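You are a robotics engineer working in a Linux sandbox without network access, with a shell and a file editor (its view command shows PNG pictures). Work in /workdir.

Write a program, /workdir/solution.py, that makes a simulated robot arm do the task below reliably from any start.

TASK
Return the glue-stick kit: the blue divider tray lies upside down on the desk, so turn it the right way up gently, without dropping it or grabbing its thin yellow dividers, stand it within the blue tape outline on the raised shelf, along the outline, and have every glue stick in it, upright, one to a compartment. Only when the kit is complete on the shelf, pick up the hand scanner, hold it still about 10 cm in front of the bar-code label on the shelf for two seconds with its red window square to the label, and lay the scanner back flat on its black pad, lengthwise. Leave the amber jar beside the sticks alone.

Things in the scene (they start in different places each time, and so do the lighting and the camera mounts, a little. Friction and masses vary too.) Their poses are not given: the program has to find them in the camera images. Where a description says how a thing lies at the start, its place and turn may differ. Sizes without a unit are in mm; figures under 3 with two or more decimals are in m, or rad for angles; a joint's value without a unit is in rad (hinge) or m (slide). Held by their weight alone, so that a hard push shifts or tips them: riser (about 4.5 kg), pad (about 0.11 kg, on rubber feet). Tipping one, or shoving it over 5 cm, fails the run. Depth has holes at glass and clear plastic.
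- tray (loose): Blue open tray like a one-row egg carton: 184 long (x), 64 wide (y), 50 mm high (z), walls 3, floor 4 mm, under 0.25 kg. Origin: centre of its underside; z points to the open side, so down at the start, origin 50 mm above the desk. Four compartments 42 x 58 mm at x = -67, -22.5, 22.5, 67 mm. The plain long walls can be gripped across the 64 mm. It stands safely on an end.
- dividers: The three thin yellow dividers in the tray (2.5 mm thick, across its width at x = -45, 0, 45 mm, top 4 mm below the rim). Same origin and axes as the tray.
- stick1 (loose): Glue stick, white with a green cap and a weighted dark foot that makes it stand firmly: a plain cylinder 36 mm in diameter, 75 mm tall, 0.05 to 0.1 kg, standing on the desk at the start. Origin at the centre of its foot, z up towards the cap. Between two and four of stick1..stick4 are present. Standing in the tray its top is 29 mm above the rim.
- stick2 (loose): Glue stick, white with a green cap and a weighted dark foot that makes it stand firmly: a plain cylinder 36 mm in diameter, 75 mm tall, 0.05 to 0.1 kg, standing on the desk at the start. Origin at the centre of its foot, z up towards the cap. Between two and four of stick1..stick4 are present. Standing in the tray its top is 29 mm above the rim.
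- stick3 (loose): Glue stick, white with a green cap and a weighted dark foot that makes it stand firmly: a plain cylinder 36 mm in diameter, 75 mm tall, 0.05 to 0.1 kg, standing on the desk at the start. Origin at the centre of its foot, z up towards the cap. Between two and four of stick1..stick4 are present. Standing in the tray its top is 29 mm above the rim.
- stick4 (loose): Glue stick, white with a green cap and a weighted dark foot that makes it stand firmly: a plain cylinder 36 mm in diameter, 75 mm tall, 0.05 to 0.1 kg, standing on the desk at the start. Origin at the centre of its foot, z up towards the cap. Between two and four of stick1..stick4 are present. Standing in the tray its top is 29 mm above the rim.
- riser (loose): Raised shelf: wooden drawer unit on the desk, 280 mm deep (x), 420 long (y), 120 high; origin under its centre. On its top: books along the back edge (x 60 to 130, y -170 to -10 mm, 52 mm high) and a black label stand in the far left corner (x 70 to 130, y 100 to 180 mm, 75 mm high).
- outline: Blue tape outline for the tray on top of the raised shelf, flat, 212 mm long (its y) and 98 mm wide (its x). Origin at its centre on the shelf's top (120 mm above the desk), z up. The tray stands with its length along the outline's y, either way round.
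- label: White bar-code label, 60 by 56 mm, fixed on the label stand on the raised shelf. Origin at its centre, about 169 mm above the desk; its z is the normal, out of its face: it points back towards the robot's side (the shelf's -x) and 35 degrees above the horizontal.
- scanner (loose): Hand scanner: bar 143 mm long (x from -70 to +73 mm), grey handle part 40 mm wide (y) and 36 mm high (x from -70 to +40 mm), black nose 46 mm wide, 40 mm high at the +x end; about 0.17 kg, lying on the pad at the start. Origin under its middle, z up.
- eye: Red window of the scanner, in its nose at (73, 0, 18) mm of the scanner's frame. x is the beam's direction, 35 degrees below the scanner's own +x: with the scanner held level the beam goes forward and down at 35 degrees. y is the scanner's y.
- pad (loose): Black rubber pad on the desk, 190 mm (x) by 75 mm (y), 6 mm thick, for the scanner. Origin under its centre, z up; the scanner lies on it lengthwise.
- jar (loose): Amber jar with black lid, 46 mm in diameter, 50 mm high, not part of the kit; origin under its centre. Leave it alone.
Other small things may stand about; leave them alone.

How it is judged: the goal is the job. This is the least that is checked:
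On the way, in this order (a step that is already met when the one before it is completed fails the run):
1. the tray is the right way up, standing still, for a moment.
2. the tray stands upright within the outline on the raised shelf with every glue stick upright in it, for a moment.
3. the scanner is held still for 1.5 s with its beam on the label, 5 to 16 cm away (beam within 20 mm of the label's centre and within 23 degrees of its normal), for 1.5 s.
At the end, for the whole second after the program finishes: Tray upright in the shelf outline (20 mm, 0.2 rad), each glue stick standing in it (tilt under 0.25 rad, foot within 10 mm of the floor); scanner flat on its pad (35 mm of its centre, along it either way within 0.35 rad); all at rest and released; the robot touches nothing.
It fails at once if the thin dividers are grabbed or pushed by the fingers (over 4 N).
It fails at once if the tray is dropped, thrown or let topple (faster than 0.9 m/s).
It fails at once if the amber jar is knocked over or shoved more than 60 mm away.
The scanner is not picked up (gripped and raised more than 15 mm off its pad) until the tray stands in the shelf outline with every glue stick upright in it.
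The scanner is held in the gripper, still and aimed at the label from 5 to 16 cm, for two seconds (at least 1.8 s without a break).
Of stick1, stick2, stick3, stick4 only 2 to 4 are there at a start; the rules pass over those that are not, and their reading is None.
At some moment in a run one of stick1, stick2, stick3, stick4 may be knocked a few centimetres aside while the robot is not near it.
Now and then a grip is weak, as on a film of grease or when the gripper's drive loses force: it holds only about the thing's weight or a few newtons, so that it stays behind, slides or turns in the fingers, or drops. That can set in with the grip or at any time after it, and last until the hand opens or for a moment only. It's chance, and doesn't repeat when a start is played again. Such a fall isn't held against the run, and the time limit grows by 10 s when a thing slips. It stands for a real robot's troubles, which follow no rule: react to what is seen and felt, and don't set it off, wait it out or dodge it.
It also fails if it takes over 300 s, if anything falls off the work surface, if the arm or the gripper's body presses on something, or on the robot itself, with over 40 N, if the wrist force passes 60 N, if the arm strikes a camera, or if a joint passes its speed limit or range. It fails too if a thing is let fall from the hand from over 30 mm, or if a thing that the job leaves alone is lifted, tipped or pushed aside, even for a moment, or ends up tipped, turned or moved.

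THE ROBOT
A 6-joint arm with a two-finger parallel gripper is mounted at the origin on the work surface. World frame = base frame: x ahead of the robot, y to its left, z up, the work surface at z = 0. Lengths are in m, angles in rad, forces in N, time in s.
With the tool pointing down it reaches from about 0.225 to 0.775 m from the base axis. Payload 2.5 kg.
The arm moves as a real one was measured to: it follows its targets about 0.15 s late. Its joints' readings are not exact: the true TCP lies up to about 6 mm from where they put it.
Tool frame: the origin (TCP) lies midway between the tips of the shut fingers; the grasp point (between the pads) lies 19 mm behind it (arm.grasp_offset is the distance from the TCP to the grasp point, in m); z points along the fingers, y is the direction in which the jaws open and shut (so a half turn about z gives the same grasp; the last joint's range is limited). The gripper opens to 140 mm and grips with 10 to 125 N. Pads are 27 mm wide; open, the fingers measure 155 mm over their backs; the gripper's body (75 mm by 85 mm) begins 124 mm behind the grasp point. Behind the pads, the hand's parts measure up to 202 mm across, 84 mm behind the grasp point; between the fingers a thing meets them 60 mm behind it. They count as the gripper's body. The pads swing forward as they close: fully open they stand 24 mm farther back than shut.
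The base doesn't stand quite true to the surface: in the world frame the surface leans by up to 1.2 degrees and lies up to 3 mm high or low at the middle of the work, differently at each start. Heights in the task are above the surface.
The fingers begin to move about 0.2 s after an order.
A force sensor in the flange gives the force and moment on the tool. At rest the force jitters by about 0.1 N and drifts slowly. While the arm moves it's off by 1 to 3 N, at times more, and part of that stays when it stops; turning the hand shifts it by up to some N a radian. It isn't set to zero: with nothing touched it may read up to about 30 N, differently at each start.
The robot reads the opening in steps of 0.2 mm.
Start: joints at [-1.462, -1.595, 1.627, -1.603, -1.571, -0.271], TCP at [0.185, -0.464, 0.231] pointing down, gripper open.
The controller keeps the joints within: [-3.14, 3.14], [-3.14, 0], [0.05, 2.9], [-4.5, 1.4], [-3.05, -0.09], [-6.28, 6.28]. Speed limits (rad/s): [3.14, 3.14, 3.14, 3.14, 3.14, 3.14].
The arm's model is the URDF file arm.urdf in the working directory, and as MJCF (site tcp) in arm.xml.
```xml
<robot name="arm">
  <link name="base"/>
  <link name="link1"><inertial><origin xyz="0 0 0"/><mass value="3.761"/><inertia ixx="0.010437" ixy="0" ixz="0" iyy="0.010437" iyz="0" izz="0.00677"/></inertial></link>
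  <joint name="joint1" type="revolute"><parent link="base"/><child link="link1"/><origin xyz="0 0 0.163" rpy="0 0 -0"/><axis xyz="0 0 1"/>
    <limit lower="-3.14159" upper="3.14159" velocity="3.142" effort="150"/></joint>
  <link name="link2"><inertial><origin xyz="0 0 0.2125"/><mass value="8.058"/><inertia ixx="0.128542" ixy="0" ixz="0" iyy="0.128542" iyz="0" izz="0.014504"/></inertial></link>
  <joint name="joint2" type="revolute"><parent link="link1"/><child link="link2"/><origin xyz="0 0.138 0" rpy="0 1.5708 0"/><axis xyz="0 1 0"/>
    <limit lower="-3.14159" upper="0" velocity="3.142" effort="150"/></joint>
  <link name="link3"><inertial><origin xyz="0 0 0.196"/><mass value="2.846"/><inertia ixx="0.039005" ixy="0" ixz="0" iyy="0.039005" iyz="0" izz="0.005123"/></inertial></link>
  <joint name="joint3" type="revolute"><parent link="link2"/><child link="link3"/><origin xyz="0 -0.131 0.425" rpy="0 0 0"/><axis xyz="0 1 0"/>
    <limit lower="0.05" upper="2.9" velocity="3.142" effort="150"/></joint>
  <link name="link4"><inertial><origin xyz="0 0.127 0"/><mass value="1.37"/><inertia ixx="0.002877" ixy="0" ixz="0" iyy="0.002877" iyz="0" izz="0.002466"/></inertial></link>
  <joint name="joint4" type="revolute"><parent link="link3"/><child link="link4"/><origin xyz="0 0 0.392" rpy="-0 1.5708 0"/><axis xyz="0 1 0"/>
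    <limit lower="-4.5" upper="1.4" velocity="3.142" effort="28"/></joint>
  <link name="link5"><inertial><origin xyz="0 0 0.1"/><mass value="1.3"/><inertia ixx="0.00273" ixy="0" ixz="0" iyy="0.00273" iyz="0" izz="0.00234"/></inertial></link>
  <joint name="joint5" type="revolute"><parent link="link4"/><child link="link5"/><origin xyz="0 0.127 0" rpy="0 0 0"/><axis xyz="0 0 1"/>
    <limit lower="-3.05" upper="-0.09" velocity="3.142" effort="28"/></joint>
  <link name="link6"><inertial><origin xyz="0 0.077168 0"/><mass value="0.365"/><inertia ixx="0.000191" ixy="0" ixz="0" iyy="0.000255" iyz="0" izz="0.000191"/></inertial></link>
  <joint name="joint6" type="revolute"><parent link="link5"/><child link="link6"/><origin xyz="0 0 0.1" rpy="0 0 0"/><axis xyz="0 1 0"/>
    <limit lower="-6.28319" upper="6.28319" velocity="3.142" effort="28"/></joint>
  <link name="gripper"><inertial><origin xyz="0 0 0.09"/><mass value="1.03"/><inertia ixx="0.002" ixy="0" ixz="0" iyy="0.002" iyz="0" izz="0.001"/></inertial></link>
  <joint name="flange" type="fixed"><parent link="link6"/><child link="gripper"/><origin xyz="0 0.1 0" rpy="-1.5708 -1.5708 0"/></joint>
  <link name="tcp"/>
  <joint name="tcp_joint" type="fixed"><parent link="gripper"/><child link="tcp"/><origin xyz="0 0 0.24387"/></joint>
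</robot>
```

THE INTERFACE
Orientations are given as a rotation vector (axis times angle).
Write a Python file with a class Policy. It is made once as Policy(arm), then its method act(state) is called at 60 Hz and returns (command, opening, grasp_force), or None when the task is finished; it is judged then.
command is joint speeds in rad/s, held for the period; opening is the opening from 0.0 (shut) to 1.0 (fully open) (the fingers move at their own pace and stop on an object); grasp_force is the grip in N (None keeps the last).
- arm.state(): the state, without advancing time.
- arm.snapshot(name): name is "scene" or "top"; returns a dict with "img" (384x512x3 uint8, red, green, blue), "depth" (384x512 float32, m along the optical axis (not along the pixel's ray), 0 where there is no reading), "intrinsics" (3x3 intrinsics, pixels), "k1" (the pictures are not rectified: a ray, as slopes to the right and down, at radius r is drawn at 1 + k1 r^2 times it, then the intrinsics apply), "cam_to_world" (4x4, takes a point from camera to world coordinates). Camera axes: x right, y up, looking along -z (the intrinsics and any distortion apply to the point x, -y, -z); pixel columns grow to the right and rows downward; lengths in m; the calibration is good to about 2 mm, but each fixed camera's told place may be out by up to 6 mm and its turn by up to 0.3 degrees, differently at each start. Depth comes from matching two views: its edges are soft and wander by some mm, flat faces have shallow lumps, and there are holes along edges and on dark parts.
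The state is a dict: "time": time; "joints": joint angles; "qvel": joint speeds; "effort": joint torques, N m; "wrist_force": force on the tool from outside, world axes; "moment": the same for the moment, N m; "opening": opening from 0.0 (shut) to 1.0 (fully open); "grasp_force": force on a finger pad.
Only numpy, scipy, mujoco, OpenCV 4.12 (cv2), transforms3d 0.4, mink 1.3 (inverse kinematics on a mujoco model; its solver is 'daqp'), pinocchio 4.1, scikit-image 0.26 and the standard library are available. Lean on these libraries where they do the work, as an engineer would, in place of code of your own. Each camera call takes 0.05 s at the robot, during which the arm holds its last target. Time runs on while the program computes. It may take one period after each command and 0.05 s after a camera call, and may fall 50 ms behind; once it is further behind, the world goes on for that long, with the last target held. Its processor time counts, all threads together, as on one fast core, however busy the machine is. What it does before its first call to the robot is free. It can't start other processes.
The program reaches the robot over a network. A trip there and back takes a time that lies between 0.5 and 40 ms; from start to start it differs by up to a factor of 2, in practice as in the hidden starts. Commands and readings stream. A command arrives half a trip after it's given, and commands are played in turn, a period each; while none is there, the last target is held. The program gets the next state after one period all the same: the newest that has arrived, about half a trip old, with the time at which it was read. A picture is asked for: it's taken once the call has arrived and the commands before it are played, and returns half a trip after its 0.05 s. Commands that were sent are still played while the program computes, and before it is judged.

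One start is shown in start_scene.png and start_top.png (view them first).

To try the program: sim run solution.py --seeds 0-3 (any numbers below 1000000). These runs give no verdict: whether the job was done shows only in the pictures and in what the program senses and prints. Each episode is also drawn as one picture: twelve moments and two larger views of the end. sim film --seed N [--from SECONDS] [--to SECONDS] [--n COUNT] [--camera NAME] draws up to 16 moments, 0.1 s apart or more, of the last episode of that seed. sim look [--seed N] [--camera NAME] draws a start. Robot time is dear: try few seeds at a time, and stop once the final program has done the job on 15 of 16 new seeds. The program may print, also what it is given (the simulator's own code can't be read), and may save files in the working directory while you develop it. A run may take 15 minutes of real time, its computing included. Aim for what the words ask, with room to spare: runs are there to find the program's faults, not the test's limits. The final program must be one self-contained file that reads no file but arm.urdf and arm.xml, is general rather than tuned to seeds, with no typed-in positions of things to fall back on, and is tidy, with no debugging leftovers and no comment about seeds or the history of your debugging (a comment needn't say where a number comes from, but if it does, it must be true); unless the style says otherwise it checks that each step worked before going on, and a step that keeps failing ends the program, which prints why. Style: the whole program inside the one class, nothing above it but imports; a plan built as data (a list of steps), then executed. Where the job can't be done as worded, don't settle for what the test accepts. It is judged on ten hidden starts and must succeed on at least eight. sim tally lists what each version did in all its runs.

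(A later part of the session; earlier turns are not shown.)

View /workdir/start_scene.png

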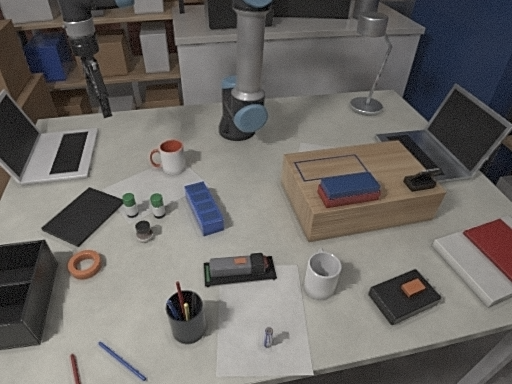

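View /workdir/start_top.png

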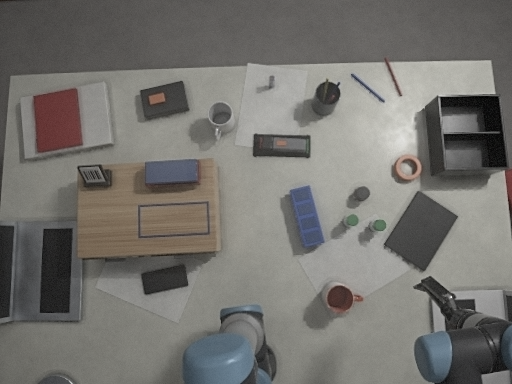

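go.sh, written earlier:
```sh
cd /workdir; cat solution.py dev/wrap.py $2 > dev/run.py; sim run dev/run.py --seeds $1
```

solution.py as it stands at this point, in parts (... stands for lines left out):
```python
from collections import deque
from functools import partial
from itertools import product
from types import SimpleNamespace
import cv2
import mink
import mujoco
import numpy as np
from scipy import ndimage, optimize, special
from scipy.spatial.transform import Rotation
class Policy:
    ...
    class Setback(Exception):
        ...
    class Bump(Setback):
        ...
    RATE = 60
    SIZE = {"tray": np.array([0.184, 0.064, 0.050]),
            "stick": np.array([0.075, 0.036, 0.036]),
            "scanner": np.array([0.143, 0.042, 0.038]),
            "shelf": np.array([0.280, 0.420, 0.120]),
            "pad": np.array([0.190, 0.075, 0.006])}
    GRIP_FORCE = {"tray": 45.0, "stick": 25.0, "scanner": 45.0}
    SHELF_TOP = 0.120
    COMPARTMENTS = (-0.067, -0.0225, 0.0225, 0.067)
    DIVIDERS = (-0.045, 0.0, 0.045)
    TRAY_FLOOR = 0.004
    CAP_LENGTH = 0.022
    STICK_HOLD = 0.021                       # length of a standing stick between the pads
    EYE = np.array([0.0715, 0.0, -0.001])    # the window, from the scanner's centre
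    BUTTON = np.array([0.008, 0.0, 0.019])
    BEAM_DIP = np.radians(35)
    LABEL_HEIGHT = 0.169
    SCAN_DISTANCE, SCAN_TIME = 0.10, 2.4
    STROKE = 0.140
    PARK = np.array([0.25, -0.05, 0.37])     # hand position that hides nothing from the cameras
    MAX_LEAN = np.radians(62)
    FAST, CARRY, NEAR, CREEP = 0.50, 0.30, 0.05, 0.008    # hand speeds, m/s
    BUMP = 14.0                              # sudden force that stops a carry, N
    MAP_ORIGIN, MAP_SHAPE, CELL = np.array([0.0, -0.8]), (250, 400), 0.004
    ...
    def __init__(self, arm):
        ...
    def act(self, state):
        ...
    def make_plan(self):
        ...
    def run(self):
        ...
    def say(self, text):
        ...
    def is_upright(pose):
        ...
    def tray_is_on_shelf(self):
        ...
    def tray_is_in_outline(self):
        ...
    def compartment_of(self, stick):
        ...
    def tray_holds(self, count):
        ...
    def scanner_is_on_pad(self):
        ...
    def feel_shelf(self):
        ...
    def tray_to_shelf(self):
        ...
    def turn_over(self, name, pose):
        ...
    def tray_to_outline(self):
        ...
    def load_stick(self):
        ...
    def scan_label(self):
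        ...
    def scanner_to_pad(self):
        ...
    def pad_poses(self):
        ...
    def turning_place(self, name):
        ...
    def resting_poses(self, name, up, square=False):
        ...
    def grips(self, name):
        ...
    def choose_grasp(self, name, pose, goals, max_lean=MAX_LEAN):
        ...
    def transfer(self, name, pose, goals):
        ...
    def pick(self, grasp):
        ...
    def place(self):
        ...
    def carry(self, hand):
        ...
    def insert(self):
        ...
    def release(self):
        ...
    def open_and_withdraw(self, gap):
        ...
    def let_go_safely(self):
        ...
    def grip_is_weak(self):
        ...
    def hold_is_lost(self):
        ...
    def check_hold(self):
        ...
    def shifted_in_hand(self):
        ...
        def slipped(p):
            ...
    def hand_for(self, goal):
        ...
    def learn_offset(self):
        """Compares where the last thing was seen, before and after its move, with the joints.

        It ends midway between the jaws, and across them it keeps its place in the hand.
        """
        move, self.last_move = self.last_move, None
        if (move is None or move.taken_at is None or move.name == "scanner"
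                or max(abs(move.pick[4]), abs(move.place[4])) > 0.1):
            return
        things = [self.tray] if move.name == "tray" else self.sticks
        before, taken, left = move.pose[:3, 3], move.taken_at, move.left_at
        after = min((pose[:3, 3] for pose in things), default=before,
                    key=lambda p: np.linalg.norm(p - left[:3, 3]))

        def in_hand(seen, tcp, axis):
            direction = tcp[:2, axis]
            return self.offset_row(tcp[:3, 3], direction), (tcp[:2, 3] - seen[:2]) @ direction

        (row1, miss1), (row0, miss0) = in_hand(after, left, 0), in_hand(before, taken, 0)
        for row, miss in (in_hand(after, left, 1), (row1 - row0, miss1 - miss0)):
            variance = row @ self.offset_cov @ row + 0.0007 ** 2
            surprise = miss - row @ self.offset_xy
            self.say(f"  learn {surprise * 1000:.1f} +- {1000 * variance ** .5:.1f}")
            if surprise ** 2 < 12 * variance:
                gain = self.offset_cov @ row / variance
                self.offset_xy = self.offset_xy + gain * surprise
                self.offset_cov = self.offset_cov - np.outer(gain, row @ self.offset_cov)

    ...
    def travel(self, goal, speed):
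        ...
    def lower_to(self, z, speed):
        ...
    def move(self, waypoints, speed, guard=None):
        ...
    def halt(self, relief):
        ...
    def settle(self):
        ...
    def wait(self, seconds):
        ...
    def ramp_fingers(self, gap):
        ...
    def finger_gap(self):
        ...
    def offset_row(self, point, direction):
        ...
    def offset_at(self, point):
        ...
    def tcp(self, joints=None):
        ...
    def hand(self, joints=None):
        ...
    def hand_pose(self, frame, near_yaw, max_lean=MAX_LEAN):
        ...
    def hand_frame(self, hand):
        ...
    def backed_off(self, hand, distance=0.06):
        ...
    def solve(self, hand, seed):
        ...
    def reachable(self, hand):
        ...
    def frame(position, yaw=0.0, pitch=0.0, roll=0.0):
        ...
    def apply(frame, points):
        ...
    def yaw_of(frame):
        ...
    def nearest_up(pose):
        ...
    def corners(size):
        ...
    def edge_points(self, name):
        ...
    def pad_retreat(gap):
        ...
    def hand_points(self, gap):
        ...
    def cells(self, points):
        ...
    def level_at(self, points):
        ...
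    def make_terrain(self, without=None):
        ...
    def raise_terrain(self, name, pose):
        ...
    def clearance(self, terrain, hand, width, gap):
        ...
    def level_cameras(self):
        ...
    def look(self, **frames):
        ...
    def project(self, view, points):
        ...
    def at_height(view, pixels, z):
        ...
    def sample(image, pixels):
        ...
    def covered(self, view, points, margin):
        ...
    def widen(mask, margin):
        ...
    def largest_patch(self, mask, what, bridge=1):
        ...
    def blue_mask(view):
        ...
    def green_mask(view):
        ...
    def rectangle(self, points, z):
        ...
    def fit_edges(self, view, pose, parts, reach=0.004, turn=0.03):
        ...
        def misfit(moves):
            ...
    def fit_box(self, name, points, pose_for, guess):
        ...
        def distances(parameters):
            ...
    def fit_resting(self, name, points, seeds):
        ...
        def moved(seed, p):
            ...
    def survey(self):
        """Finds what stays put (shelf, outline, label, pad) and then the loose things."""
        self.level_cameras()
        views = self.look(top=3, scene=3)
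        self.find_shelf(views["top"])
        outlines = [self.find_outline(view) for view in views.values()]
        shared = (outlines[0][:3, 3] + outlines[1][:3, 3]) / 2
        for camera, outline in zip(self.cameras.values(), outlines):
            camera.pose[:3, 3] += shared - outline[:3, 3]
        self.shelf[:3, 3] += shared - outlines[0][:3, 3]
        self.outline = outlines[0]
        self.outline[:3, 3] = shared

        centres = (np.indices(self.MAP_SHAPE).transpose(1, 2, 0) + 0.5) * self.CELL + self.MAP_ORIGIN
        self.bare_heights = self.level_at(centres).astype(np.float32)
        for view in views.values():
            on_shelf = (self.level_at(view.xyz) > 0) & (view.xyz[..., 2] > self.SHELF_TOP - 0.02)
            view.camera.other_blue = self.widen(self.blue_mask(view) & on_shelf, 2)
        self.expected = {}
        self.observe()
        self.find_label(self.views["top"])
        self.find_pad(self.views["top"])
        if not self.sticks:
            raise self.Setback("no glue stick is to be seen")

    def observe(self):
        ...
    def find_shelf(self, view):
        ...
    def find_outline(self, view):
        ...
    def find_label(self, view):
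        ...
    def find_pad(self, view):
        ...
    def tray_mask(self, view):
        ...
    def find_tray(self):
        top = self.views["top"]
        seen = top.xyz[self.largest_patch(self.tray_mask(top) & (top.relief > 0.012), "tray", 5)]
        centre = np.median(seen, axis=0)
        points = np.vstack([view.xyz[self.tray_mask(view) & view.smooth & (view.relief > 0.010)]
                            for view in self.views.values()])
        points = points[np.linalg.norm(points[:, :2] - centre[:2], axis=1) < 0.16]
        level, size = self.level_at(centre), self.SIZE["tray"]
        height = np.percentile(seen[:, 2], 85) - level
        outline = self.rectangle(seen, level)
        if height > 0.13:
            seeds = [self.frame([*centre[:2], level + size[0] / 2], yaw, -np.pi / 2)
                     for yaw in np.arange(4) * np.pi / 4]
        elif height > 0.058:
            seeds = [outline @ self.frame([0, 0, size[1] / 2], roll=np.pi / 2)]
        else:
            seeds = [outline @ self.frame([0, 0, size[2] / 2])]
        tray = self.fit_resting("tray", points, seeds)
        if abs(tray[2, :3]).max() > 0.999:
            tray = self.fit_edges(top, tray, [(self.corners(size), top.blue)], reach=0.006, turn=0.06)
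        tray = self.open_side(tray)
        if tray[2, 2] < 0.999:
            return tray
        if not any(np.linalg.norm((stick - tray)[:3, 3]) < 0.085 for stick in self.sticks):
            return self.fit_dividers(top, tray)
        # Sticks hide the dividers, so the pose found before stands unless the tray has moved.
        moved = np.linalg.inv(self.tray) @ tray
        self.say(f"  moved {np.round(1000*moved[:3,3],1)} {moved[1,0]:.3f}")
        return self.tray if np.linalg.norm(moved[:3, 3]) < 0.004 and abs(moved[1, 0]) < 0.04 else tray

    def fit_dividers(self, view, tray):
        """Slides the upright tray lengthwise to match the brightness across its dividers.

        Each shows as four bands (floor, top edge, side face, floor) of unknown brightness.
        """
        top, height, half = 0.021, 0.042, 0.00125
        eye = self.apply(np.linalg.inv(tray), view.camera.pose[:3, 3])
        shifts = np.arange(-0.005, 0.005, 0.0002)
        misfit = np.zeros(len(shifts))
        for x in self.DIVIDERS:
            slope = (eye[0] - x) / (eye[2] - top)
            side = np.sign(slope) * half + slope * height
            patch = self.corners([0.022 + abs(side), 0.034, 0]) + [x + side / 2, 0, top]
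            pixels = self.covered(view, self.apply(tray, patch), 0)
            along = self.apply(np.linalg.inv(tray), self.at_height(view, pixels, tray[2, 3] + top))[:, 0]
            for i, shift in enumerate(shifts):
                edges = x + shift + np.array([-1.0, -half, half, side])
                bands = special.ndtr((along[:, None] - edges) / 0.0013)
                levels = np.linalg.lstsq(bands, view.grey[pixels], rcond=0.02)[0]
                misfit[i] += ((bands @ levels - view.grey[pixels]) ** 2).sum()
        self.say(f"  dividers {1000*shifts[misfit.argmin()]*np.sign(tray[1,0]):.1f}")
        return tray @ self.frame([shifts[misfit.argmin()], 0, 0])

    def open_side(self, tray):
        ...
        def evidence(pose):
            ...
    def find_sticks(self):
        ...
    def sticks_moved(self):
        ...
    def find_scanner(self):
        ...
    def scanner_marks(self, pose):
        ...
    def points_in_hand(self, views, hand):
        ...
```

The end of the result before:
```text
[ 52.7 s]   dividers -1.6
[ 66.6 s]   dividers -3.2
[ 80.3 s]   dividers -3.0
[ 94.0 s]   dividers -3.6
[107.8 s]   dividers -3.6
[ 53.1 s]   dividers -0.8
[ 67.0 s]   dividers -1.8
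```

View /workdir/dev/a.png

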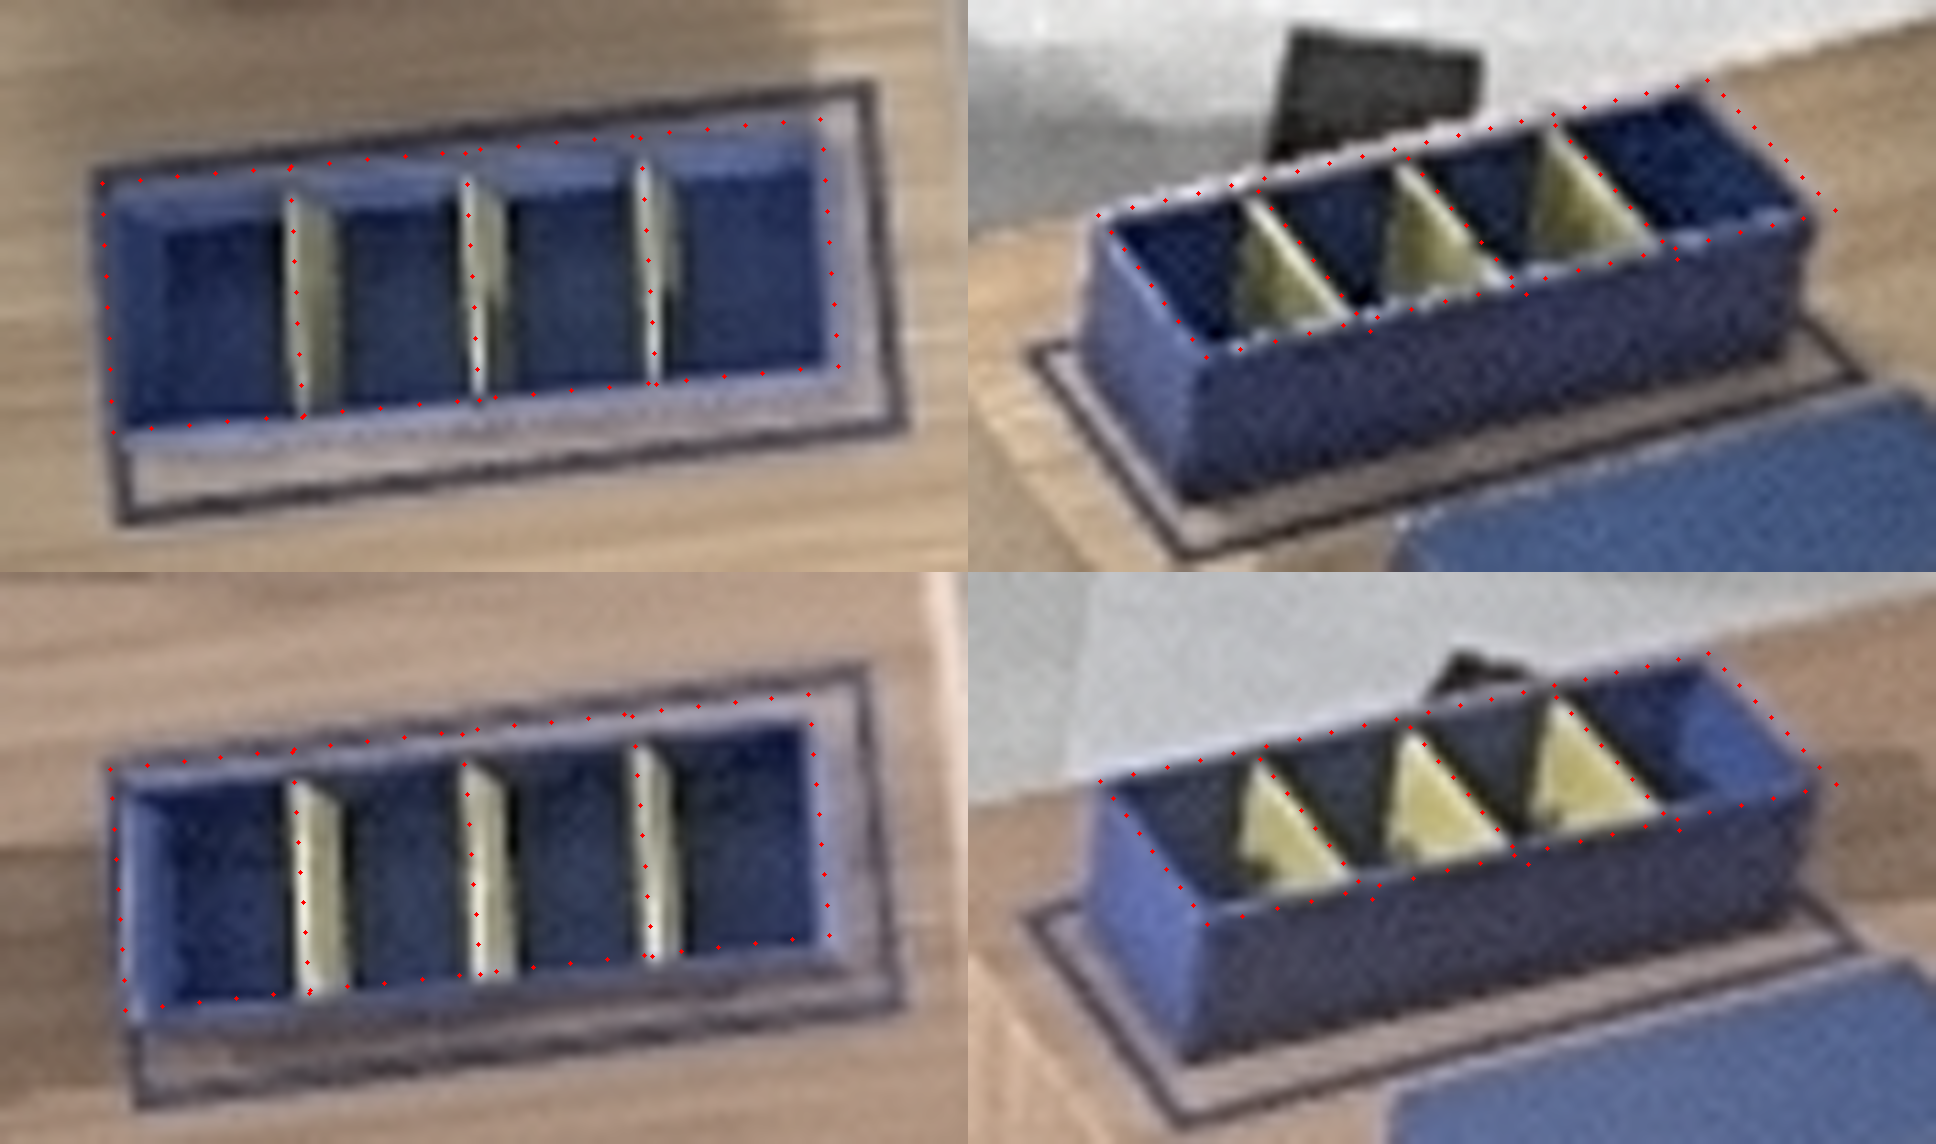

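```bash
cd /workdir; python3 - <<'E'
s=open('solution.py').read()
def rep(a,b):
    global s
    assert s.count(a)==1,a
    s=s.replace(a,b)
def between(a,b,new):
    global s
    i=s.index(a);j=s.index(b,i);s=s[:i]+new+s[j:]
between("        if not any(np.linalg.norm((stick - tray)","    def fit_dividers",'''        if not any(np.linalg.norm((stick - tray)[:3, 3]) < 0.085 for stick in self.sticks):
            fitted = self.fit_dividers(top, tray)
            self.silhouette_error = tray - fitted
            return fitted
        # Sticks hide the dividers, so the pose found before stands unless the tray has moved.
        tray = tray - self.silhouette_error
        moved = np.linalg.inv(self.tray) @ tray
        self.say(f"  moved {np.round(1000*moved[:3,3],1)} {moved[1,0]:.3f}")
        return self.tray if np.linalg.norm(moved[:3, 3]) < 0.004 and abs(moved[1, 0]) < 0.04 else tray

''')
rep("np.arange(-0.005, 0.005, 0.0002)","np.arange(-0.007, 0.007, 0.0002)")
rep("[0.022 + abs(side), 0.034, 0]","[0.024 + abs(side), 0.034, 0]")
rep("0.0007 ** 2","0.001 ** 2")
rep("        self.expected = {}\n","        self.expected, self.silhouette_error = {}, np.zeros((4, 4))\n")
open('solution.py','w').write(s)
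E
rm data/r_863*; time sh dev/go.sh 2-3 > dev/log; grep -v -e ' rest ' -e ' open ' dev/log
```

```text
seed 2: ran (37.03 s, 0.53 s of it while the program computed)
  peaks (forces smoothed over 0.04 s; joint_speed as a share of its limit): {'wrist_N': 6.26, 'joint_speed': 0.52}
  printed:
    id 408301871
    [  0.0 s]   tray [ 0.506 -0.086  0.025] up [ 0.  0. -1.] vs exp [0. 0. 0.] | sticks [(0.409, -0.33, 0.038), (0.559, -0.415, 0.038), (0.626, -0.276, 0.038)]
    [  0.0 s]   scanner 0.99 [ 0.46  0.01  0.09  0.03  0.18 -0.23 -0.17 -0.25]
    [  0.0 s] feel the shelf's height
    [  9.6 s]   tray [ 0.506 -0.086  0.025] up [ 0.  0. -1.] vs exp [0. 0. 0.] | sticks [(0.408, -0.33, 0.038), (0.559, -0.415, 0.038), (0.627, -0.276, 0.038)]
    [  9.6 s] carry the tray to the shelf
    [  9.6 s]   grasp tray room 24 gap 98 pick [ 0.506 -0.086  0.004 -0.289  0.   ] place [ 0.503  0.316  0.124 -1.584  0.   ]
    [ 15.4 s]   in hand 662 [-0.2 -0.2 -1.6 -0.5] [ 0.3 -0.1  0.2]
    [ 15.4 s]   lifted w 63.1 F 46
    [ 17.9 s]   in hand 711 [1.1 1.6 2.2 4.4] [-0.  -0.3 -1.6]
    [ 20.0 s]   release dz 1.2 F 46
    [ 23.1 s]   learn -2.9 +- 6.4
    [ 23.1 s]   learn 1.5 +- 5.7
    [ 23.1 s]   tray [0.501 0.315 0.145] up [ 0.  0. -1.] vs exp [-2.9 -0.8 -1.2] | sticks [(0.408, -0.33, 0.038), (0.559, -0.415, 0.038), (0.626, -0.275, 0.038)]
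    [ 23.1 s] turn the tray upright
    [ 23.1 s]   grasp tray room 24 gap 98 pick [ 0.5    0.278  0.135 -1.583  0.785] place [ 0.503  0.306  0.249 -1.584 -0.785]
    [ 29.1 s]   in hand 1548 [ 0.5 -2.4  1.2  0.9] [-0.  -1.8  0.6]
    [ 29.1 s]   lifted w 63.3 F 45
    [ 32.0 s]   in hand 1029 [-3.  -5.1  0.7  2.3] [0.1 5.2 1.3]
    [ 34.5 s]   release dz -1.3 F 46
    [ 35.7 s] stopping: the way leads out of the arm's reach
seed 3: ran (162.44 s, 1.72 s of it while the program computed)
  peaks (forces smoothed over 0.04 s; joint_speed as a share of its limit): {'wrist_N': 11.86, 'joint_speed': 0.63}
  printed:
    id 408151389
    [  0.0 s]   tray [ 0.425 -0.074  0.025] up [ 0.  0. -1.] vs exp [0. 0. 0.] | sticks [(0.398, -0.292, 0.038), (0.568, -0.293, 0.038), (0.427, -0.388, 0.038)]
    [  0.0 s]   scanner 0.98 [ 0.51  0.02  0.1   0.05  0.25 -0.2  -0.16 -0.24]
    [  0.0 s] feel the shelf's height
    [  8.8 s]   tray [ 0.425 -0.074  0.025] up [ 0.  0. -1.] vs exp [0. 0. 0.] | sticks [(0.398, -0.292, 0.038), (0.568, -0.293, 0.038), (0.427, -0.388, 0.038)]
    [  8.8 s] carry the tray to the shelf
    [  8.8 s]   grasp tray room 24 gap 98 pick [ 0.454 -0.083  0.004 -0.308  0.   ] place [ 0.487  0.228  0.124 -1.548  0.   ]
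    [ 14.6 s]   in hand 482 [ 1.8 -0.1  0.4 -0.5] [ 1.6 -0.5 -0.2]
    [ 14.6 s]   lifted w 63.1 F 46
    [ 17.3 s]   in hand 879 [1.7 0.7 2.  1.9] [ 0.  -1.  -1.7]
    [ 19.3 s]   release dz 2.6 F 46
    [ 22.2 s]   learn -2.9 +- 6.3
    [ 22.2 s]   learn 2.2 +- 5.0
    [ 22.2 s]   tray [0.483 0.258 0.145] up [ 0.  0. -1.] vs exp [-2.9 -0.3 -2.6] | sticks [(0.398, -0.292, 0.038), (0.568, -0.293, 0.038), (0.427, -0.388, 0.038)]
    [ 22.2 s] turn the tray upright
    [ 22.2 s]   grasp tray room 24 gap 98 pick [ 0.484  0.221  0.135 -1.553  0.785] place [ 0.486  0.248  0.249 -1.548 -0.785]
    [ 28.1 s]   in hand 1468 [ 3.2 -3.6  0.5 -0.7] [ 0.1 -4.7 -0.1]
    [ 28.1 s]   lifted w 63.3 F 45
    [ 31.0 s]   in hand 835 [ 9.5 12.7 -6.6  1.8] [  0.3 -11.5  -0.8]
    [ 31.0 s] the tray has shifted in the hand
    [ 32.3 s]   in hand 1005 [-11.6 -11.6   6.6   0.8] [-0.3 12.  -0.9]
    [ 32.3 s] the tray has shifted in the hand
    [ 33.6 s]   in hand 868 [-0.3  0.7  0.1  1.6] [ 0.  -0.4 -0.7]
    [ 35.8 s]   release dz 1.3 F 45
    [ 39.4 s]   tray [0.483 0.252 0.212] up [1. 0. 0.] vs exp [-2.7 -6.3 -0.9] | sticks [(0.398, -0.292, 0.038), (0.546, -0.222, 0.038), (0.427, -0.388, 0.038)]
    [ 39.4 s] turn the tray upright
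    [ 39.4 s]   grasp tray room 24 gap 98 pick [ 0.483  0.262  0.249 -1.578  0.785] place [ 0.485  0.295  0.135 -1.548 -0.785]
    [ 45.2 s]   in hand 674 [-6.8  8.2  2.3  0.1] [ 0.1  9.1 -0.6]
    [ 45.2 s]   lifted w 63.1 F 45
    [ 48.8 s]   in hand 1702 [3.6 1.1 1.3 0.2] [ 0.1 -3.1  2.6]
    [ 50.9 s]   release dz 3.4 F 45
    [ 54.5 s]   dividers -0.8
    [ 54.5 s]   tray [0.486 0.254 0.145] up [0. 0. 1.] vs exp [ 0.2 -4.  -3.4] | sticks [(0.398, -0.292, 0.038), (0.546, -0.222, 0.038), (0.427, -0.388, 0.038)]
    [ 54.5 s] stand the tray in the outline
    [ 54.5 s]   grasp tray room 24 gap 98 pick [ 0.486  0.254  0.124 -1.554  0.   ] place [0.494 0.153 0.124 1.604 0.   ]
    [ 60.1 s]   in hand 668 [-0.5  0.8 -6.8 -0.8] [ 0.  -1.9 -1. ]
    [ 60.1 s] the tray has shifted in the hand
    [ 61.7 s]   release dz 1.0 F 45
    [ 62.9 s] setback: the tray did not come up firmly
    [ 65.6 s]   dividers -0.6
    [ 65.6 s]   tray [0.486 0.254 0.145] up [0. 0. 1.] vs exp [-0.   1.9 -0. ] | sticks [(0.398, -0.292, 0.038), (0.546, -0.222, 0.038), (0.427, -0.388, 0.038)]
    [ 65.6 s] stand the tray in the outline
    [ 65.6 s]   grasp tray room 24 gap 98 pick [ 0.486  0.254  0.124 -1.554  0.   ] place [0.494 0.153 0.124 1.604 0.   ]
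    [ 71.2 s]   in hand 673 [-2.2  8.6 -1.  -0.3] [-0.   1.8 -8.6]
    [ 71.2 s]   lifted w 63.1 F 45
    [ 75.2 s]   in hand 1074 [-1.  -6.1  2.5  1. ] [ 0.1 -1.9  6.1]
    [ 77.3 s]   release dz 1.1 F 46
    [ 80.2 s]   dividers -2.0
    [ 80.2 s]   learn -2.2 +- 1.4
    [ 80.2 s]   learn -1.4 +- 5.7
    [ 80.2 s]   tray [0.496 0.151 0.145] up [0. 0. 1.] vs exp [ 2.3 -2.5 -1.1] | sticks [(0.398, -0.292, 0.038), (0.546, -0.222, 0.038), (0.427, -0.388, 0.038)]
    [ 80.2 s] put stick 1 in the tray
    [ 80.2 s]   grasp stick room 24 gap 70 pick [ 0.546 -0.222  0.053  2.618 -0.   ] place [ 0.5    0.084  0.177  1.626 -0.   ]
    [ 86.6 s] setback: the fingers got no firm hold of the stick
    [ 89.1 s]   dividers -2.0
    [ 89.1 s]   tray [0.496 0.151 0.145] up [0. 0. 1.] vs exp [ 2.4 -2.6 -1.1] | sticks [(0.398, -0.292, 0.038), (0.546, -0.222, 0.038), (0.427, -0.388, 0.038)]
    [ 89.1 s] put stick 1 in the tray
    [ 89.1 s]   grasp stick room 24 gap 70 pick [ 0.546 -0.222  0.053  2.618 -0.   ] place [ 0.5    0.084  0.177  1.627 -0.   ]
    [ 94.8 s]   lifted w 34.4 F 25
    [ 98.5 s]   caught 0.7
    [100.7 s]   caught 0.7
    [103.1 s]   caught 0.7
    [105.5 s]   caught 0.7
    [108.0 s]   caught 0.7
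    [110.7 s]   caught 0.6
    [113.3 s]   caught 0.7
    [119.1 s]   release dz -2.2 F 25
    [120.3 s] setback: the stick would not go into its compartment
    [123.2 s]   dividers -0.4
    [123.2 s]   tray [0.491 0.177 0.145] up [0. 0. 1.] vs exp [-2.4 24.  -1.1] | sticks [(0.481, 0.352, 0.158), (0.398, -0.292, 0.038), (0.427, -0.388, 0.038)]
    [123.2 s] stand the tray in the outline
    [123.2 s]   grasp tray room 24 gap 98 pick [ 0.491  0.177  0.124 -1.511  0.   ] place [0.494 0.153 0.124 1.604 0.   ]
    [128.7 s]   in hand 950 [-1.3  2.8  4.9  0.6] [-0.2  3.  -2.9]
    [128.7 s]   lifted w 62.9 F 46
    [132.7 s]   in hand 1055 [-1.5  1.5 -5.3 -0.8] [-0.   0.4 -1.6]
    [132.7 s] the tray has shifted in the hand
    [133.9 s]   in hand 1073 [ 3.9 -8.1  8.2  0.1] [-0.   0.4  8.1]
    [133.9 s] the tray has shifted in the hand
    [135.5 s]   in hand 585 [-4.4 15.6 -3.6 -0.8] [  0.1  -3.5 -15.6]
    [135.5 s] the tray has shifted in the hand
    [136.9 s]   in hand 533 [-2.4  0.7  0.9 -2. ] [ 0.1 -2.6 -0.7]
    [138.2 s] setback: the tray could not be set down as planned
    [138.8 s]   release dz 73.0 F 46
    [142.7 s]   tray [0.486 0.237 0.189] up [0.41 0.91 0.07] vs exp [  0.3 -20.9 -19.2] | sticks [(0.398, -0.292, 0.038), (0.481, 0.357, 0.158), (0.427, -0.388, 0.038)]
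    [142.7 s] carry the tray to the shelf
    [142.7 s]   grasp tray room 4 gap 84 pick [ 0.486  0.275  0.178  1.593 -0.421] place [ 0.485  0.288  0.126  1.594 -0.   ]
    [148.8 s] setback: the fingers got no firm hold of the tray
    [151.4 s]   tray [0.493 0.239 0.187] up [ 0.4  -0.83  0.38] vs exp [  7.5 -19.3 -21.8] | sticks [(0.398, -0.292, 0.038), (0.427, -0.388, 0.038), (0.483, 0.357, 0.158)]
    [151.4 s] carry the tray to the shelf
    [151.4 s] setback: no clear grasp
    [151.4 s]   tray [0.493 0.24  0.186] up [ 0.41 -0.8   0.44] vs exp [  7.  -18.1 -22.8] | sticks [(0.398, -0.292, 0.038), (0.483, 0.357, 0.158), (0.427, -0.388, 0.038)]
    [151.4 s] carry the tray to the shelf
    [151.4 s] setback: no clear grasp
    [151.4 s]   tray [0.493 0.238 0.188] up [ 0.4  -0.88  0.27] vs exp [  7.1 -19.8 -20.9] | sticks [(0.398, -0.292, 0.038), (0.483, 0.357, 0.158), (0.427, -0.388, 0.038)]
    [151.4 s] carry the tray to the shelf
    [151.4 s]   grasp tray room 24 gap 84 pick [0.488 0.273 0.186 1.709 0.359] place [0.485 0.289 0.136 1.594 0.785]
    [158.1 s] setback: the fingers got no firm hold of the tray
    [160.9 s]   tray [0.487 0.24  0.185] up [0.4  0.04 0.91] vs exp [  1.4 -17.8 -24. ] | sticks [(0.398, -0.292, 0.038), (0.427, -0.388, 0.038), (0.483, 0.357, 0.158)]
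    [160.9 s] stopping: could not carry the tray to the shelf in 5 attempts
seed 2 drawn, picture: /workdir/pics/film_18_2.png
seed 3 drawn, picture: /workdir/pics/film_18_3.png
2 run

real	4m15.952s
user	0m0.036s
sys	0m0.006s
```

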